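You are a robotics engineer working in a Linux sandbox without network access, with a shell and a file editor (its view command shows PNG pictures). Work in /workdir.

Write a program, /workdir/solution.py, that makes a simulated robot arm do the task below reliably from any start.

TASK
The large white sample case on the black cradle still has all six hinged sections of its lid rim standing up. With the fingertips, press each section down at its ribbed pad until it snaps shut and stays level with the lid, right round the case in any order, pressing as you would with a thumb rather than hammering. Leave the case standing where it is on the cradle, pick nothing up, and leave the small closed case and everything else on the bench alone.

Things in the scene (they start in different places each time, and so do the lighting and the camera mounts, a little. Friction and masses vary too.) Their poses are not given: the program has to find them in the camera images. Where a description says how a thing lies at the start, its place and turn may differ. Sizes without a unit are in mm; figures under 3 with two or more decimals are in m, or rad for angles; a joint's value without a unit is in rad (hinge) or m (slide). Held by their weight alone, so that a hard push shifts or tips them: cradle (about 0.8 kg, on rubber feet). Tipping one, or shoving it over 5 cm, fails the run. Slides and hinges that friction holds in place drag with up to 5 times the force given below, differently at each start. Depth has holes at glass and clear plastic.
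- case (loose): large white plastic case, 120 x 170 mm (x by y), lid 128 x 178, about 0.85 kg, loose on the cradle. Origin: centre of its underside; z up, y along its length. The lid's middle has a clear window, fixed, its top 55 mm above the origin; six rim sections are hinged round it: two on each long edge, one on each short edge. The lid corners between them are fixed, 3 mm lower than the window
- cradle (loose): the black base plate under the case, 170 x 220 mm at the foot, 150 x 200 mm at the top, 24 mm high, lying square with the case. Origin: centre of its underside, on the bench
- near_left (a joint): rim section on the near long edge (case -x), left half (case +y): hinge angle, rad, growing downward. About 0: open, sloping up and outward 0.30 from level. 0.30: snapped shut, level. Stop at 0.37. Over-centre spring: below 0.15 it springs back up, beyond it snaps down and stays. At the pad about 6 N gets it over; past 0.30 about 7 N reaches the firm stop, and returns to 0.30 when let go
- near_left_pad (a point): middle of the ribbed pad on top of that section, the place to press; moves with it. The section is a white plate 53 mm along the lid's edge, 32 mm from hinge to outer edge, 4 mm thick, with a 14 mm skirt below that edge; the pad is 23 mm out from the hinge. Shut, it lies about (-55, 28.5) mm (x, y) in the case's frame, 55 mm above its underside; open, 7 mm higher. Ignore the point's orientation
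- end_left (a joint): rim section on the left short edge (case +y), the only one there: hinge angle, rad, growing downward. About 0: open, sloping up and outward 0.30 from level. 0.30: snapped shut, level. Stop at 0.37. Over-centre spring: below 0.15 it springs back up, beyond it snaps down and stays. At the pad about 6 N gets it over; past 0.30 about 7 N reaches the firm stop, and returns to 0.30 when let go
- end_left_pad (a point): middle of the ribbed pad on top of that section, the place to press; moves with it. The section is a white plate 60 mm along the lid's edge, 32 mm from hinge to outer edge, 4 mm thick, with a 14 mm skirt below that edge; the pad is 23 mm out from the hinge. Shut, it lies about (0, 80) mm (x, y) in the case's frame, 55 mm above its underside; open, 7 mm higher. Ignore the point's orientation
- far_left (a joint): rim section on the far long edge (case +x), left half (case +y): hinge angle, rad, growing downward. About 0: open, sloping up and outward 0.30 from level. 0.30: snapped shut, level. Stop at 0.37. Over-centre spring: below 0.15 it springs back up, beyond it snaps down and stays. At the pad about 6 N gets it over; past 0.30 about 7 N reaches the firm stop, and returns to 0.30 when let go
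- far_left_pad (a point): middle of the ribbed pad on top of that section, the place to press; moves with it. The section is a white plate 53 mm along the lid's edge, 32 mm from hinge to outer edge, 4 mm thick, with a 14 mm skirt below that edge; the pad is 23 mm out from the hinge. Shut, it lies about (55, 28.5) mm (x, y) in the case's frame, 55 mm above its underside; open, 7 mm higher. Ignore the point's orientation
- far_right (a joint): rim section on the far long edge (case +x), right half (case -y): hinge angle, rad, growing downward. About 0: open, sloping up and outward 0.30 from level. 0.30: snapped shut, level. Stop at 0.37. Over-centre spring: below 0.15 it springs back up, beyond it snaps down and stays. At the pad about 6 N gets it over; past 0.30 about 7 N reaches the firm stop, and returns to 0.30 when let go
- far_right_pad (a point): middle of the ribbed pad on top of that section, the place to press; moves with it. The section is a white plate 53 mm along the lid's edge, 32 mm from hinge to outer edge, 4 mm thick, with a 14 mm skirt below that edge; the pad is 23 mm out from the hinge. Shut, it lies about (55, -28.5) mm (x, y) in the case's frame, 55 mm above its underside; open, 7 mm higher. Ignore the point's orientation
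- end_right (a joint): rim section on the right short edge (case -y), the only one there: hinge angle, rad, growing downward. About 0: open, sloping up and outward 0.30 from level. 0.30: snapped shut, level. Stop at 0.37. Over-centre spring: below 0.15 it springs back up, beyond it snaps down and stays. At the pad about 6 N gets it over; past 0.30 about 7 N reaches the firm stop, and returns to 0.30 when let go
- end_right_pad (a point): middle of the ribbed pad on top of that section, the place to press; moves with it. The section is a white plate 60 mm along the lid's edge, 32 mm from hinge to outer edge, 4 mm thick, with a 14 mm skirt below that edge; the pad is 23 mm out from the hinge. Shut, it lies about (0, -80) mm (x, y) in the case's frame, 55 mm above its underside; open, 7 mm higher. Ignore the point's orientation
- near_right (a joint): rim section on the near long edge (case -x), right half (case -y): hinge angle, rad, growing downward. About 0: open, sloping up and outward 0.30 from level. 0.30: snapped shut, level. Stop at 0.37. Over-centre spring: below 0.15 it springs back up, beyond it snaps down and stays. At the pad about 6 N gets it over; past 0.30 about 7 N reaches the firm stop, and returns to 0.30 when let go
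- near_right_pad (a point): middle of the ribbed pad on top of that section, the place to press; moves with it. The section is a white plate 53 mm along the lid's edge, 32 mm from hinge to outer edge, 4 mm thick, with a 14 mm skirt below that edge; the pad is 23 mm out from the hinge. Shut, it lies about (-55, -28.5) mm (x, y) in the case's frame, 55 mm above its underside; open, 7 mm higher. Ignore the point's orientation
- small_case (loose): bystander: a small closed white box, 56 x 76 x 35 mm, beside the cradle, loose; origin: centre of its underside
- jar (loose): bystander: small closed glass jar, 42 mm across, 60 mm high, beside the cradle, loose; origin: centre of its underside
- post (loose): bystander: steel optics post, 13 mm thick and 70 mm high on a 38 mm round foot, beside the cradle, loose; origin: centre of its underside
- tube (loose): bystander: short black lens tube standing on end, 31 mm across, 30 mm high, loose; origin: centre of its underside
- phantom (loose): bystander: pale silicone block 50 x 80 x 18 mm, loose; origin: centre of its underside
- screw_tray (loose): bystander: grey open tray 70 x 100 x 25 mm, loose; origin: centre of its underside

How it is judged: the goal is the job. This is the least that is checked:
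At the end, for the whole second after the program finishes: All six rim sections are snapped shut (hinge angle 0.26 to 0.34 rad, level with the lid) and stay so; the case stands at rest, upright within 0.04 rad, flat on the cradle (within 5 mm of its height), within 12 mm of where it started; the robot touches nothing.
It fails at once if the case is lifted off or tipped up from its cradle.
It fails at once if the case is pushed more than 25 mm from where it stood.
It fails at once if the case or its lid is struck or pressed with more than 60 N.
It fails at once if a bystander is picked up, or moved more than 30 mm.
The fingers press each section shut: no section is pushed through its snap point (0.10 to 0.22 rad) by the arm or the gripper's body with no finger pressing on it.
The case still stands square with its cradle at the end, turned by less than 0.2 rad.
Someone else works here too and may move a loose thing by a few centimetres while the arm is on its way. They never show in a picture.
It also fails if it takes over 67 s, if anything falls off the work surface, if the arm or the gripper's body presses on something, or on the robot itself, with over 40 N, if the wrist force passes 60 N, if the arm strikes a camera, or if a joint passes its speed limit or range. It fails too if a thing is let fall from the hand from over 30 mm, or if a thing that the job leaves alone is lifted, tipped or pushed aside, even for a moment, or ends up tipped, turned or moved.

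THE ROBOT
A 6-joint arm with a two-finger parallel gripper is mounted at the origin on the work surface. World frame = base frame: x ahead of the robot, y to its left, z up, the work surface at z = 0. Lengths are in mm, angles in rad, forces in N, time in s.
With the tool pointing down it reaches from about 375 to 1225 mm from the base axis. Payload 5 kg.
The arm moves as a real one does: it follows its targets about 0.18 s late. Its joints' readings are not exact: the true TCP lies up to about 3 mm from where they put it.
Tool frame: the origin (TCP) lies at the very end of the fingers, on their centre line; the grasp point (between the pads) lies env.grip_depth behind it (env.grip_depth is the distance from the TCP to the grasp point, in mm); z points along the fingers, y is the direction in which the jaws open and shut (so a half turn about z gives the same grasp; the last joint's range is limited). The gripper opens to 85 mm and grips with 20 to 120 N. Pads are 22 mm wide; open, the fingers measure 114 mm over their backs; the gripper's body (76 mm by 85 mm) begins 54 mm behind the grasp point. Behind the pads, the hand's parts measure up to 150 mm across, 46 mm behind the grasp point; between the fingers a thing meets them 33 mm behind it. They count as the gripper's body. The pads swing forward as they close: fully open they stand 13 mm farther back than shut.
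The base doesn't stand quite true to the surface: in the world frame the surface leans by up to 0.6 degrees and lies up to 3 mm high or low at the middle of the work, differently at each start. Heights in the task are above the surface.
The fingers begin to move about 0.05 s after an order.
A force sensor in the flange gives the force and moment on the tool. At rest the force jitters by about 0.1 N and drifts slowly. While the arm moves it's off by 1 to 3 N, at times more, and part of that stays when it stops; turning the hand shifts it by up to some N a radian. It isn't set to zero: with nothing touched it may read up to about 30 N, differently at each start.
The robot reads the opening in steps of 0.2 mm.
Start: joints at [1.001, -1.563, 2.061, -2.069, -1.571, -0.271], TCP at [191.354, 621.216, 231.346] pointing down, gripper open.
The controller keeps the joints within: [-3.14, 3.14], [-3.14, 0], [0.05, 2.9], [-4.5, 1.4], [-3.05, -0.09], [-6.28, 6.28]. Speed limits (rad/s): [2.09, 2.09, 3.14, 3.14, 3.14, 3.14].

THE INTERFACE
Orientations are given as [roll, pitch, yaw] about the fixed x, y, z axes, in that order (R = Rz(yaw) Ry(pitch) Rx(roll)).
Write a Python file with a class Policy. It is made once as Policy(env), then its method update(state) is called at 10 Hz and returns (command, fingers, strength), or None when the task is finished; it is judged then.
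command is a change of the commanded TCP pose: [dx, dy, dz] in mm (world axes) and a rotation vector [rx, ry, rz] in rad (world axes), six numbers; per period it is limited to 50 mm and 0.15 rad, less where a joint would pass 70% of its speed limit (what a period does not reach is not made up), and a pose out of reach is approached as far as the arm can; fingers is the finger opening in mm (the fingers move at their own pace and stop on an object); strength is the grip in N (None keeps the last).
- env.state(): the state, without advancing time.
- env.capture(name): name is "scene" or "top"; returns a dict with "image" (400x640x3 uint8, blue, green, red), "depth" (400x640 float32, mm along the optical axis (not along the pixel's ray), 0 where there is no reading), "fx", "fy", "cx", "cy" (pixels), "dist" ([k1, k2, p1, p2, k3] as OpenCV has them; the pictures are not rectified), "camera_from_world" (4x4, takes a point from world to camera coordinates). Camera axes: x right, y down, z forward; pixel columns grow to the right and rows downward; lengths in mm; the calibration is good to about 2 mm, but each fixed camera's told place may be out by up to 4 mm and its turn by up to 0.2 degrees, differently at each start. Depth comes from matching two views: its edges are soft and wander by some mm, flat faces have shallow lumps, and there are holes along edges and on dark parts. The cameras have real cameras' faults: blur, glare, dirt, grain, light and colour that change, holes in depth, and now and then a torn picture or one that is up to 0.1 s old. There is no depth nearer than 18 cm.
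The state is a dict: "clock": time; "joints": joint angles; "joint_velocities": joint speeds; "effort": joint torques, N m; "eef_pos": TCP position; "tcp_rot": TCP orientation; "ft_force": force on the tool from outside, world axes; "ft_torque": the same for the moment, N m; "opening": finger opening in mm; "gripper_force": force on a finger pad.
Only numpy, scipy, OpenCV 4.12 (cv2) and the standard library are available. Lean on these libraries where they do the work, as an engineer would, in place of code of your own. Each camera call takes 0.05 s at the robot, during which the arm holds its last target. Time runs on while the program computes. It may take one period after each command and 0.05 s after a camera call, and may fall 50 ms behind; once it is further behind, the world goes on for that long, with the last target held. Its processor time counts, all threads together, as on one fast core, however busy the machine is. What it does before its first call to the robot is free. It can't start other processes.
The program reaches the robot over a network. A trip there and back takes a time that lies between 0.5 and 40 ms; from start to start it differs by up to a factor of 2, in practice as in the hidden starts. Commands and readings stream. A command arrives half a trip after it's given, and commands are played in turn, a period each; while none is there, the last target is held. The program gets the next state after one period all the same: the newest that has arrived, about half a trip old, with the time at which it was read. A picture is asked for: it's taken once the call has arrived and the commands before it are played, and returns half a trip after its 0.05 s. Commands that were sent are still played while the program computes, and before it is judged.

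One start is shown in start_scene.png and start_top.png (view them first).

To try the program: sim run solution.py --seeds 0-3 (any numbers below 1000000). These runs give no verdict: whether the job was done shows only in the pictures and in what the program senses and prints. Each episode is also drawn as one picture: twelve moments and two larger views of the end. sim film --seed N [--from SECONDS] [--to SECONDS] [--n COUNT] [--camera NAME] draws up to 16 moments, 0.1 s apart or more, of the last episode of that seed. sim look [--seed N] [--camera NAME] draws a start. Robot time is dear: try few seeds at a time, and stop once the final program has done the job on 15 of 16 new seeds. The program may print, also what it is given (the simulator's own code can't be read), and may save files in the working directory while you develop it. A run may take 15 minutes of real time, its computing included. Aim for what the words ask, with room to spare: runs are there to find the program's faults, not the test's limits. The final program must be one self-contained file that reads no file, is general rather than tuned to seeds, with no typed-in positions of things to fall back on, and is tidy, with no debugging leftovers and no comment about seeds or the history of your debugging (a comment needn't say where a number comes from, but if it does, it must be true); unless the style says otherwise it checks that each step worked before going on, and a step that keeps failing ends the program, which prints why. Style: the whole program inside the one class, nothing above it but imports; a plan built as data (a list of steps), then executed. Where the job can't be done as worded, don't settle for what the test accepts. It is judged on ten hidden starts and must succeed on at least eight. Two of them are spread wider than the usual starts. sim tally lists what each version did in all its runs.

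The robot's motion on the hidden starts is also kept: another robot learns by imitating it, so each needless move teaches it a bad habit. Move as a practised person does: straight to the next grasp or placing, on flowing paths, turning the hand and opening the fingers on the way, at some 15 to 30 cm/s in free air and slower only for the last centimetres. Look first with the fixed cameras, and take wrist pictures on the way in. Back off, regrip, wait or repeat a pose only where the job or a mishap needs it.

View /workdir/start_scene.png

View /workdir/start_top.png

```bash
cd /workdir; ls -la; sim --help; sim run --help; sim look --help; sim film --help; nproc
```

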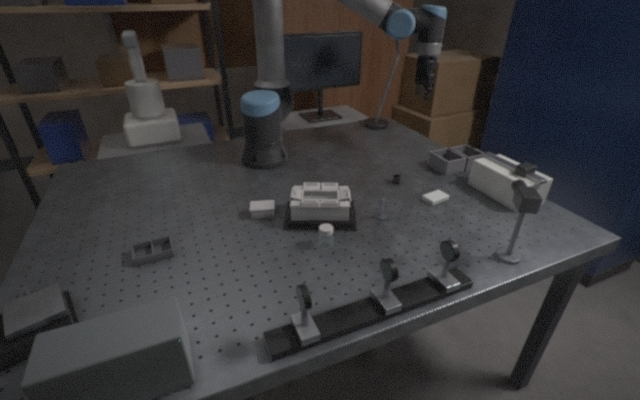

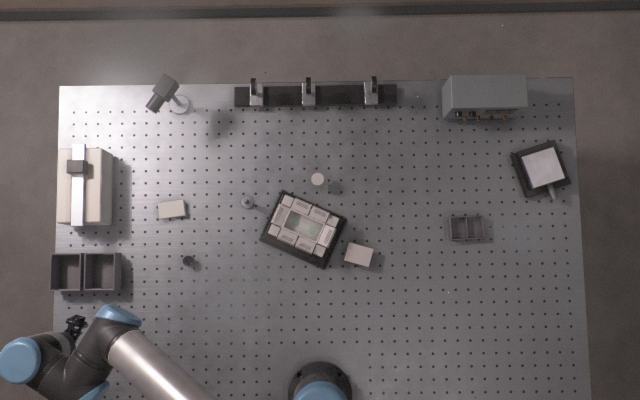

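```text
total 716
drwxr-xr-x  3 agent agent   4096 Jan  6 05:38 .
drwxr-xr-x 23 root  root    4096 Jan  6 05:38 ..
drwxr-xr-x  2 agent agent   4096 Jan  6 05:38 pics
-rw-r--r--  1 agent agent 369495 Jan  1  1970 start_scene.png
-rw-r--r--  1 agent agent 346859 Jan  1  1970 start_top.png
usage: sim [-h] {run,look,film,tally} ...

positional arguments:
  {run,look,film,tally}

options:
  -h, --help            show this help message and exit
usage: sim run [-h] [--seeds SEEDS] [--film] program

positional arguments:
  program

options:
  -h, --help     show this help message and exit
  --seeds SEEDS
  --film
usage: sim look [-h] [--seed SEED] [--camera CAMERA]

options:
  -h, --help       show this help message and exit
  --seed SEED
  --camera CAMERA
usage: sim film [-h] [--seed SEED] [--from START] [--to STOP] [--n N]
                [--camera CAMERA]

options:
  -h, --help       show this help message and exit
  --seed SEED
  --from START
  --to STOP
  --n N
  --camera CAMERA
4
```

```bash
cd /workdir; mkdir -p data; cat > grab.py <<'E'
import numpy as np, pickle, time
class Policy:
    def __init__(s, env):
        s.env=env
        d={'state':env.state(),'gd':env.grip_depth}
        d['top']=[env.capture('top') for _ in range(3)]
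        d['scene']=[env.capture('scene') for _ in range(3)]
        n='data/g_%d.pkl'%(int(d['top'][0]['image'].sum())%1000000)
        pickle.dump(d,open(n,'wb'))
        print(n,d['state'],d['gd'],[a for a in dir(env) if a[0]!='_'])
        for c in('top','scene'): print({k:v for k,v in d[c][0].items() if k not in('image','depth')})
    def update(s,st): return None
E
time sim run grab.py --seeds 0-5; ls data pics
```

```text
seed 0: ran (1.73 s)
  peaks (forces smoothed over 0.04 s; joint_speed as a share of its limit): {'wrist_N': 0.03, 'joint_speed': 0.0}
  printed:
    data/g_254572.pkl {'clock': 0.0, 'joints': array([ 1.00098752, -1.56330673,  2.0612237 , -2.06879517, -1.57080012,
           -0.27103235]), 'joint_velocities': array([ 0.00040279, -0.00025876, -0.00041032, -0.00085056, -0.00033614,
            0.00010983]), 'effort': array([ 2.34736951e-02, -4.25393262e+01, -4.13470074e+01, -4.11854210e+00,
           -1.16756756e-02,  5.66502259e-03]), 'eef_pos': array([191.35409747, 621.20075924, 231.33504762]), 'tcp_rot': array([ 3.14156708e+00, -7.78623287e-05,  1.27201987e+00]), 'ft_force': array([  4.5109351 ,   7.94578051, -13.2629823 ]), 'ft_torque': array([ 0.20249081, -0.26196935, -0.08747552]), 'gripper_force': 0.0, 'opening': 85.36200000000001} 18.700000000000003 ['IKError', 'capture', 'grip_depth', 'state']
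    {'fx': 604.8, 'fy': 604.8, 'cx': 310.6, 'cy': 207.8, 'dist': array([0.0177, 0.    , 0.    , 0.    , 0.    ]), 'camera_from_world': array([[-5.92220298e-03, -9.99971315e-01, -4.72189819e-03,
             1.30896344e+01],
           [-9.94771682e-01,  6.37270170e-03, -1.01924918e-01,
             5.67200152e+02],
           [ 1.01952086e-01,  4.09359055e-03, -9.94780888e-01,
             1.78838286e+03],
           [ 0.00000000e+00,  0.00000000e+00,  0.00000000e+00,
             1.00000000e+00]])}
    {'fx': 358.1666666666667, 'fy': 358.00000000000006, 'cx': 320.3333333333333, 'cy': 199.83333333333334, 'dist': array([-0.028 ,  0.0185,  0.    ,  0.    ,  0.    ]), 'camera_from_world': array([[ 3.93492755e-01,  9.19286191e-01,  8.73786615e-03,
            -2.39217455e+02],
           [ 5.04716487e-01, -2.08076008e-01, -8.37833899e-01,
            -2.10734664e+02],
           [-7.68390994e-01,  3.34091715e-01, -5.45855298e-01,
             1.49446038e+03],
           [ 0.00000000e+00,  0.00000000e+00,  0.00000000e+00,
             1.00000000e+00]])}
seed 1: ran (1.74 s)
  peaks (forces smoothed over 0.04 s; joint_speed as a share of its limit): {'wrist_N': 0.03, 'joint_speed': 0.0}
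  printed:
    data/g_319704.pkl {'clock': 0.0, 'joints': array([ 1.00100273, -1.56329298,  2.06120277, -2.06881059, -1.5707957 ,
           -0.27099256]), 'joint_velocities': array([-0.00041038,  0.00018806, -0.00137484,  0.00092192, -0.00071156,
            0.00074682]), 'effort': array([-4.43869107e-01, -4.18472086e+01, -4.15521011e+01, -4.13595694e+00,
           -3.05641021e-03,  1.34124132e-02]), 'eef_pos': array([191.35270854, 621.2186261 , 231.34129945]), 'tcp_rot': array([ 3.14156529e+00, -1.00827457e-04,  1.27199530e+00]), 'ft_force': array([ 0.9831698 , -8.09131533, -3.43397155]), 'ft_torque': array([-0.08366907,  0.03023872, -0.08581753]), 'gripper_force': 0.0, 'opening': 85.36200000000001} 18.700000000000003 ['IKError', 'capture', 'grip_depth', 'state']
    {'fx': 604.8, 'fy': 604.8, 'cx': 310.6, 'cy': 207.8, 'dist': array([0.0177, 0.    , 0.    , 0.    , 0.    ]), 'camera_from_world': array([[-2.05118143e-02, -9.99788826e-01, -1.25245412e-03,
             3.30369527e+01],
           [-9.94924682e-01,  2.05354194e-02, -9.85046930e-02,
             5.61849013e+02],
           [ 9.85096111e-02, -7.74412452e-04, -9.95135798e-01,
             1.81239693e+03],
           [ 0.00000000e+00,  0.00000000e+00,  0.00000000e+00,
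             1.00000000e+00]])}
    {'fx': 358.1666666666667, 'fy': 358.00000000000006, 'cx': 320.3333333333333, 'cy': 199.83333333333334, 'dist': array([-0.028 ,  0.0185,  0.    ,  0.    ,  0.    ]), 'camera_from_world': array([[ 4.19430581e-01,  9.07785238e-01,  1.98724263e-03,
            -2.58056912e+02],
           [ 4.66023851e-01, -2.13440710e-01, -8.58641272e-01,
            -1.90767379e+02],
           [-7.79037713e-01,  3.61066510e-01, -5.12573134e-01,
             1.48759059e+03],
           [ 0.00000000e+00,  0.00000000e+00,  0.00000000e+00,
             1.00000000e+00]])}
seed 2: ran (1.79 s)
  peaks (forces smoothed over 0.04 s; joint_speed as a share of its limit): {'wrist_N': 0.03, 'joint_speed': 0.0}
  printed:
    data/g_186426.pkl {'clock': 0.0, 'joints': array([ 1.00102284, -1.5632924 ,  2.06121238, -2.06879664, -1.5708123 ,
           -0.27098052]), 'joint_velocities': array([-0.00011309, -0.00030921,  0.00038176,  0.00025125,  0.00064481,
           -0.00050418]), 'effort': array([ 1.33997751e-01, -4.27348974e+01, -4.12984202e+01, -4.11439755e+00,
           -8.50895535e-03, -1.01657459e-02]), 'eef_pos': array([191.33918527, 621.21194495, 231.33329418]), 'tcp_rot': array([ 3.14155576e+00, -7.31383494e-05,  1.27200336e+00]), 'ft_force': array([ -0.34374589,  -2.65874607, -11.51935308]), 'ft_torque': array([ 0.088711  ,  0.16109828, -0.03902382]), 'gripper_force': 0.0, 'opening': 85.36200000000001} 18.700000000000003 ['IKError', 'capture', 'grip_depth', 'state']
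    {'fx': 604.8, 'fy': 604.8, 'cx': 310.6, 'cy': 207.8, 'dist': array([0.0177, 0.    , 0.    , 0.    , 0.    ]), 'camera_from_world': array([[ 1.24436235e-02, -9.99860364e-01,  1.11538831e-02,
             9.95163577e-01],
           [-9.94232454e-01, -1.35603629e-02, -1.06385826e-01,
             5.68219564e+02],
           [ 1.06522221e-01, -9.76572746e-03, -9.94262363e-01,
             1.81135710e+03],
           [ 0.00000000e+00,  0.00000000e+00,  0.00000000e+00,
             1.00000000e+00]])}
    {'fx': 358.1666666666667, 'fy': 358.00000000000006, 'cx': 320.3333333333333, 'cy': 199.83333333333334, 'dist': array([-0.028 ,  0.0185,  0.    ,  0.    ,  0.    ]), 'camera_from_world': array([[ 3.85725392e-01,  9.22481843e-01, -1.55939607e-02,
            -2.24095997e+02],
           [ 4.94540973e-01, -2.20996352e-01, -8.40588983e-01,
            -2.20113603e+02],
           [-7.78874283e-01,  3.16524663e-01, -5.41448972e-01,
             1.50429710e+03],
           [ 0.00000000e+00,  0.00000000e+00,  0.00000000e+00,
             1.00000000e+00]])}
seed 3: ran (1.77 s)
  peaks (forces smoothed over 0.04 s; joint_speed as a share of its limit): {'wrist_N': 0.03, 'joint_speed': 0.0}
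  printed:
    data/g_342553.pkl {'clock': 0.0, 'joints': array([ 1.00100838, -1.56329505,  2.06119728, -2.06879839, -1.5707756 ,
           -0.27100042]), 'joint_velocities': array([-3.46897100e-04,  3.55124437e-04,  1.72054225e-04,  2.01352508e-04,
           -6.67045734e-05, -4.36770174e-04]), 'effort': array([ 5.37459119e-01, -4.28279113e+01, -4.12785905e+01, -4.09618734e+00,
            1.70123431e-02, -1.89628506e-03]), 'eef_pos': array([191.34399605, 621.22238325, 231.34454903]), 'tcp_rot': array([ 3.14158589e+00, -1.01743523e-04,  1.27200880e+00]), 'ft_force': array([3.90744437, 0.33334668, 1.04669382]), 'ft_torque': array([ 0.0073731 , -0.05344557, -0.02349792]), 'gripper_force': 0.0, 'opening': 85.36200000000001} 18.700000000000003 ['IKError', 'capture', 'grip_depth', 'state']
    {'fx': 604.8, 'fy': 604.8, 'cx': 310.6, 'cy': 207.8, 'dist': array([0.0177, 0.    , 0.    , 0.    , 0.    ]), 'camera_from_world': array([[ 2.33354760e-02, -9.99701919e-01, -7.17831284e-03,
             2.24973418e+01],
           [-9.95159864e-01, -2.25426524e-02, -9.56487034e-02,
             5.47359498e+02],
           [ 9.54583742e-02,  9.37557686e-03, -9.95389269e-01,
             1.81309536e+03],
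           [ 0.00000000e+00,  0.00000000e+00,  0.00000000e+00,
             1.00000000e+00]])}
    {'fx': 358.1666666666667, 'fy': 358.00000000000006, 'cx': 320.3333333333333, 'cy': 199.83333333333334, 'dist': array([-0.028 ,  0.0185,  0.    ,  0.    ,  0.    ]), 'camera_from_world': array([[ 3.93691612e-01,  9.19242153e-01,  8.82681944e-04,
            -2.30420674e+02],
           [ 5.05456513e-01, -2.15673901e-01, -8.35463034e-01,
            -2.29835034e+02],
           [-7.67802467e-01,  3.29360946e-01, -5.49545939e-01,
             1.50308909e+03],
           [ 0.00000000e+00,  0.00000000e+00,  0.00000000e+00,
             1.00000000e+00]])}
seed 4: ran (1.81 s)
  peaks (forces smoothed over 0.04 s; joint_speed as a share of its limit): {'wrist_N': 0.04, 'joint_speed': 0.0}
  printed:
    data/g_365815.pkl {'clock': 0.0, 'joints': array([ 1.00100618, -1.56329224,  2.061208  , -2.06878637, -1.57079271,
           -0.27100143]), 'joint_velocities': array([-1.31679014e-04,  8.78293571e-05, -1.33587839e-04, -5.40198515e-04,
            7.24817395e-05,  2.51027410e-04]), 'effort': array([-3.26674166e-01, -4.18927930e+01, -4.15579944e+01, -4.13241880e+00,
           -2.48727710e-02, -7.70539846e-03]), 'eef_pos': array([191.34447903, 621.21139237, 231.33467467]), 'tcp_rot': array([ 3.14157625e+00, -7.25365954e-05,  1.27200761e+00]), 'ft_force': array([-10.12060744,  -1.16399961,  -2.87881191]), 'ft_torque': array([-0.00309459,  0.31721028, -0.108295  ]), 'gripper_force': 0.0, 'opening': 85.36200000000001} 18.700000000000003 ['IKError', 'capture', 'grip_depth', 'state']
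    {'fx': 604.8, 'fy': 604.8, 'cx': 310.6, 'cy': 207.8, 'dist': array([0.0177, 0.    , 0.    , 0.    , 0.    ]), 'camera_from_world': array([[ 1.45399946e-02, -9.99853608e-01, -9.01943910e-03,
             2.44225134e+01],
           [-9.94356179e-01, -1.35108002e-02, -1.05229502e-01,
             5.72964000e+02],
           [ 1.05092238e-01,  1.04985714e-02, -9.94407060e-01,
             1.81323692e+03],
           [ 0.00000000e+00,  0.00000000e+00,  0.00000000e+00,
             1.00000000e+00]])}
    {'fx': 358.1666666666667, 'fy': 358.00000000000006, 'cx': 320.3333333333333, 'cy': 199.83333333333334, 'dist': array([-0.028 ,  0.0185,  0.    ,  0.    ,  0.    ]), 'camera_from_world': array([[ 3.91106390e-01,  9.20217961e-01, -1.53197950e-02,
            -2.45339575e+02],
           [ 4.71219522e-01, -2.14518235e-01, -8.55531466e-01,
            -1.73647862e+02],
           [-7.90561797e-01,  3.27384836e-01, -5.17524120e-01,
             1.50528648e+03],
           [ 0.00000000e+00,  0.00000000e+00,  0.00000000e+00,
             1.00000000e+00]])}
seed 5: ran (1.78 s)
  peaks (forces smoothed over 0.04 s; joint_speed as a share of its limit): {'wrist_N': 0.02, 'joint_speed': 0.0}
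  printed:
    data/g_119518.pkl {'clock': 0.0, 'joints': array([ 1.00100943, -1.56330815,  2.06120415, -2.0688214 , -1.57078985,
           -0.2710205 ]), 'joint_velocities': array([ 2.29697637e-04,  7.66898462e-04, -3.29083533e-04, -7.51365229e-04,
            3.28864868e-04, -9.09679020e-05]), 'effort': array([ 4.02328063e-02, -4.28010791e+01, -4.13091551e+01, -4.10172203e+00,
           -3.04190575e-02,  6.70320316e-03]), 'eef_pos': array([191.34797415, 621.22216364, 231.35123948]), 'tcp_rot': array([ 3.14156434e+00, -1.26095008e-04,  1.27202994e+00]), 'ft_force': array([ 1.51697839, -9.23620747, -1.91489684]), 'ft_torque': array([-0.54931341, -0.16937005,  0.37518725]), 'gripper_force': 0.0, 'opening': 85.36200000000001} 18.700000000000003 ['IKError', 'capture', 'grip_depth', 'state']
    {'fx': 604.8, 'fy': 604.8, 'cx': 310.6, 'cy': 207.8, 'dist': array([0.0177, 0.    , 0.    , 0.    , 0.    ]), 'camera_from_world': array([[-1.47668279e-02, -9.99889449e-01,  1.74069413e-03,
             2.02471799e+01],
           [-9.95099165e-01,  1.45258079e-02, -9.78092720e-02,
             5.55347793e+02],
           [ 9.77731741e-02, -3.17649596e-03, -9.95203656e-01,
             1.80119755e+03],
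           [ 0.00000000e+00,  0.00000000e+00,  0.00000000e+00,
             1.00000000e+00]])}
    {'fx': 358.1666666666667, 'fy': 358.00000000000006, 'cx': 320.3333333333333, 'cy': 199.83333333333334, 'dist': array([-0.028 ,  0.0185,  0.    ,  0.    ,  0.    ]), 'camera_from_world': array([[ 3.96759042e-01,  9.17587319e-01,  2.48148102e-02,
            -2.41570119e+02],
           [ 4.96488652e-01, -1.91783756e-01, -8.46591997e-01,
            -2.08522869e+02],
           [-7.72063003e-01,  3.48213301e-01, -5.31663630e-01,
             1.49590559e+03],
           [ 0.00000000e+00,  0.00000000e+00,  0.00000000e+00,
             1.00000000e+00]])}
6 run
data:
g_119518.pkl
g_186426.pkl
g_254572.pkl
g_319704.pkl
g_342553.pkl
g_365815.pkl

pics:

real	0m9.764s
user	0m0.019s
sys	0m0.004s
```

```bash
cd /workdir; i=0; for n in 254572 319704 186426 342553 365815 119518; do mv data/g_$n.pkl data/s$i.pkl; i=$((i+1)); done
cat > v.py <<'E'
import numpy as np,cv2,pickle
D=[pickle.load(open(f'data/s{i}.pkl','rb')) for i in range(6)]
cv2.imwrite('a.png',np.vstack([np.hstack([D[2*r+c]['top'][0]['image'] for c in range(2)]) for r in range(3)]))
def cloud(c):
    K=np.array([[c['fx'],0,c['cx']],[0,c['fy'],c['cy']],[0,0,1]])
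    u,v=np.meshgrid(np.arange(640.),np.arange(400.))
    r=cv2.undistortPoints(np.stack([u,v],-1).reshape(-1,1,2),K,c['dist']).reshape(400,640,2)
    p=np.dstack([r,np.ones((400,640))])*c['depth'][...,None]
    T=np.linalg.inv(c['camera_from_world'])
    return p@T[:3,:3].T+T[:3,3]
def hm(c):
    z=cloud(c)[...,2]; im=cv2.applyColorMap(np.clip((z+10)*2.8,0,255).astype('u1'),cv2.COLORMAP_TURBO); im[c['depth']==0]=0; return im
cv2.imwrite('b.png',np.vstack([np.hstack([hm(D[r][c][0]) for c in ('top','scene')]) for r in range(3)]))
E
python3 v.py
```

View /workdir/a.png

View /workdir/b.png

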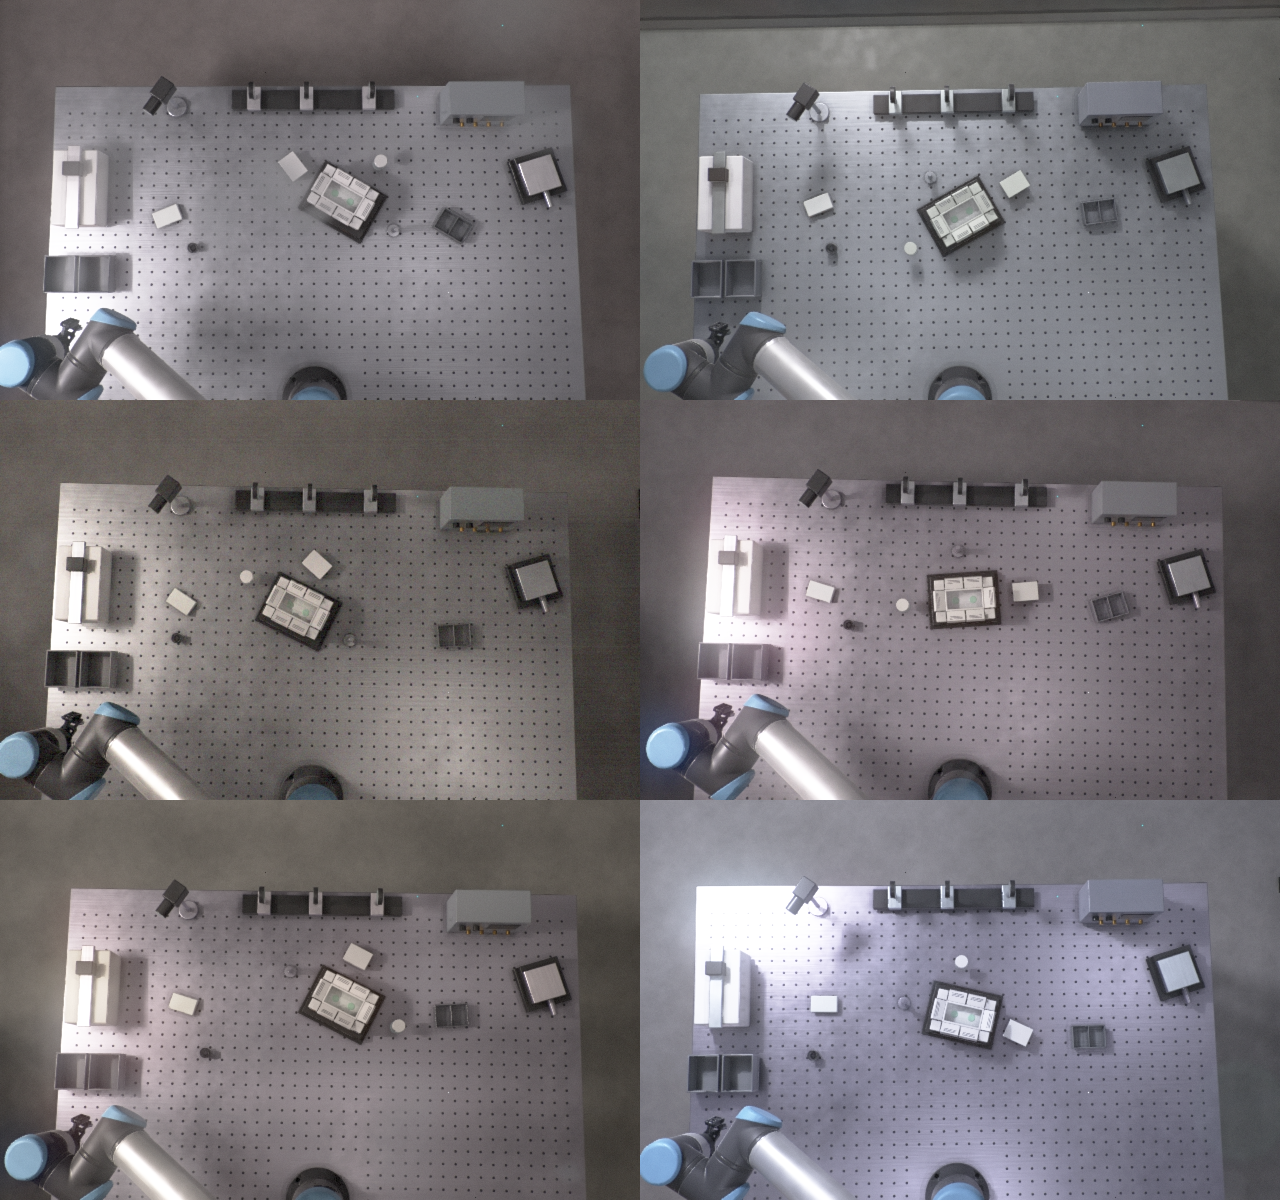

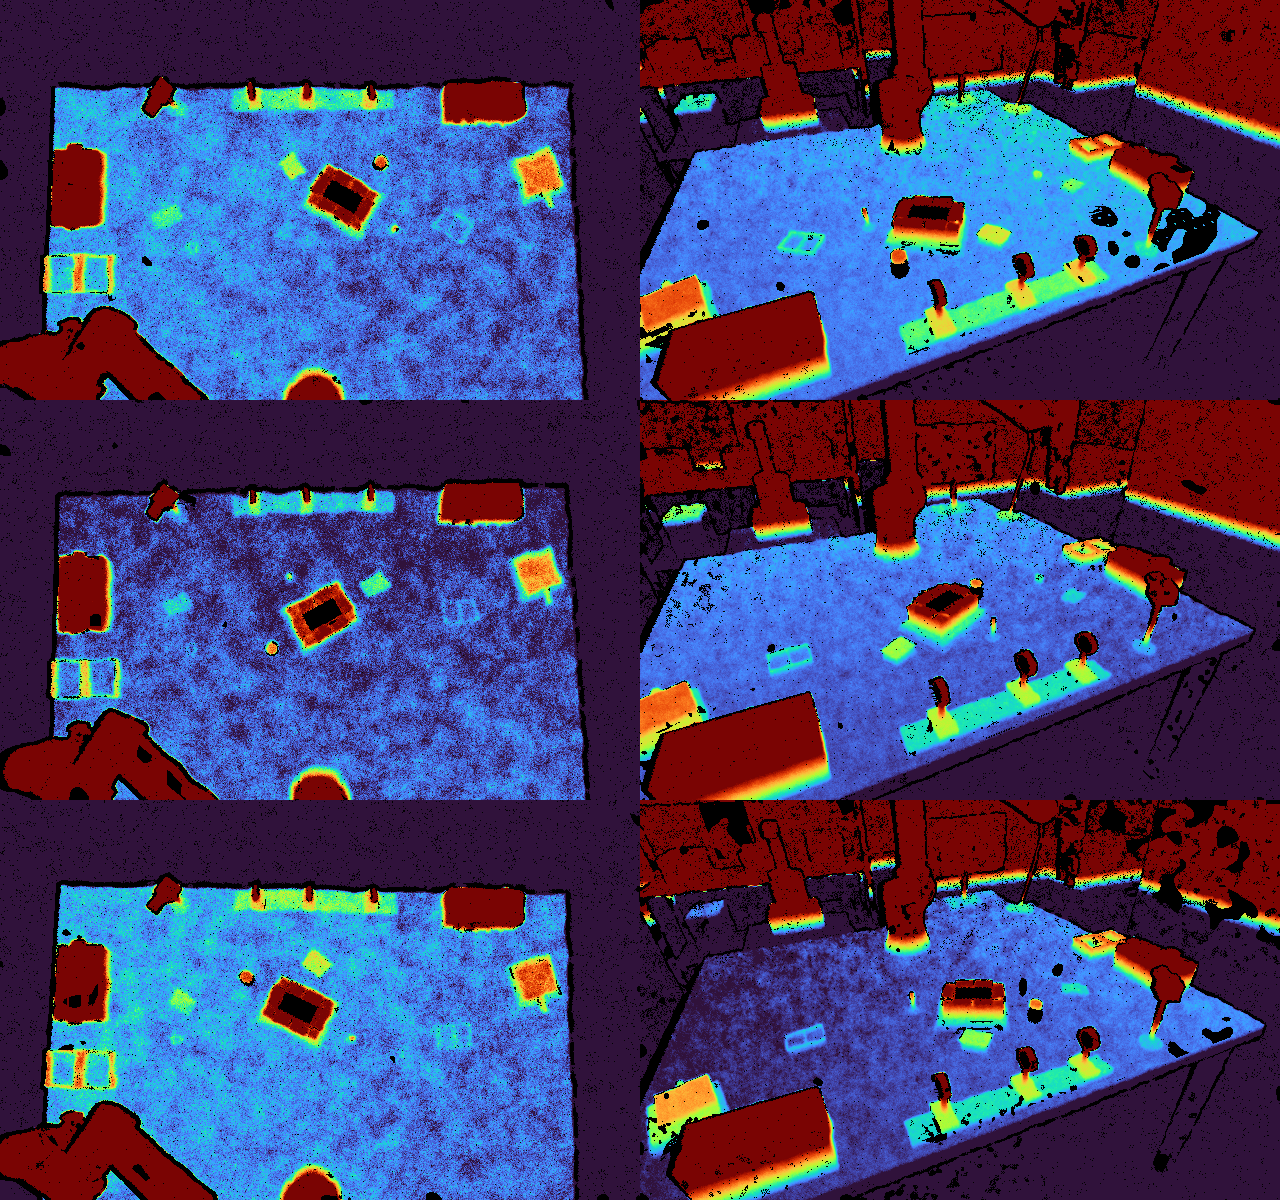

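```bash
cd /workdir; cat >> v.py <<'E'
cs=[(343,200),(321,215),(298,210),(324,200),(343,203),(325,215)]
rows=[]
for i in range(6):
    P=cloud(D[i]['top'][0]); u,v=cs[i]; p=P[v-30:v+30,u-30:u+30].reshape(-1,3); p=p[(p[:,2]>60)&(p[:,2]<110)].mean(0); print(p)
    row=[]
    for n in('top','scene'):
        c=D[i][n][0]; q=c['camera_from_world']@np.r_[p,1]; u=int(q[0]/q[2]*c['fx']+c['cx']); v=int(q[1]/q[2]*c['fy']+c['cy'])
        z=cloud(c)[...,2]; h=cv2.applyColorMap(np.clip((z-55)*5.5,0,255).astype('u1'),cv2.COLORMAP_TURBO); h[c['depth']==0]=0
        for im in(c['image'],h): row.append(cv2.resize(im[v-45:v+45,u-50:u+50],None,fx=4.5,fy=4.5,interpolation=cv2.INTER_CUBIC))
    rows.append(np.hstack(row))
cv2.imwrite('a.png',np.vstack(rows[:3]));cv2.imwrite('b.png',np.vstack(rows[3:]))
for n in('top','scene'):print(np.linalg.inv(D[0][n][0]['camera_from_world'])[:3,3])
E
python3 v.py
```

View /workdir/a.png

```text
[593.05939172 -84.08409684  81.69142589]
[536.0796529   -8.34816096  76.28261853]
[559.39199082  47.50835512  84.83242951]
[568.86762644  -2.93398274  82.47604603]
[587.6724208  -63.533544    77.24397772]
[528.65025337 -26.82021158  76.31394886]
[ 381.98280596    2.15375434 1836.92272905]
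[1348.82149415 -323.22635672  641.28872407]
```

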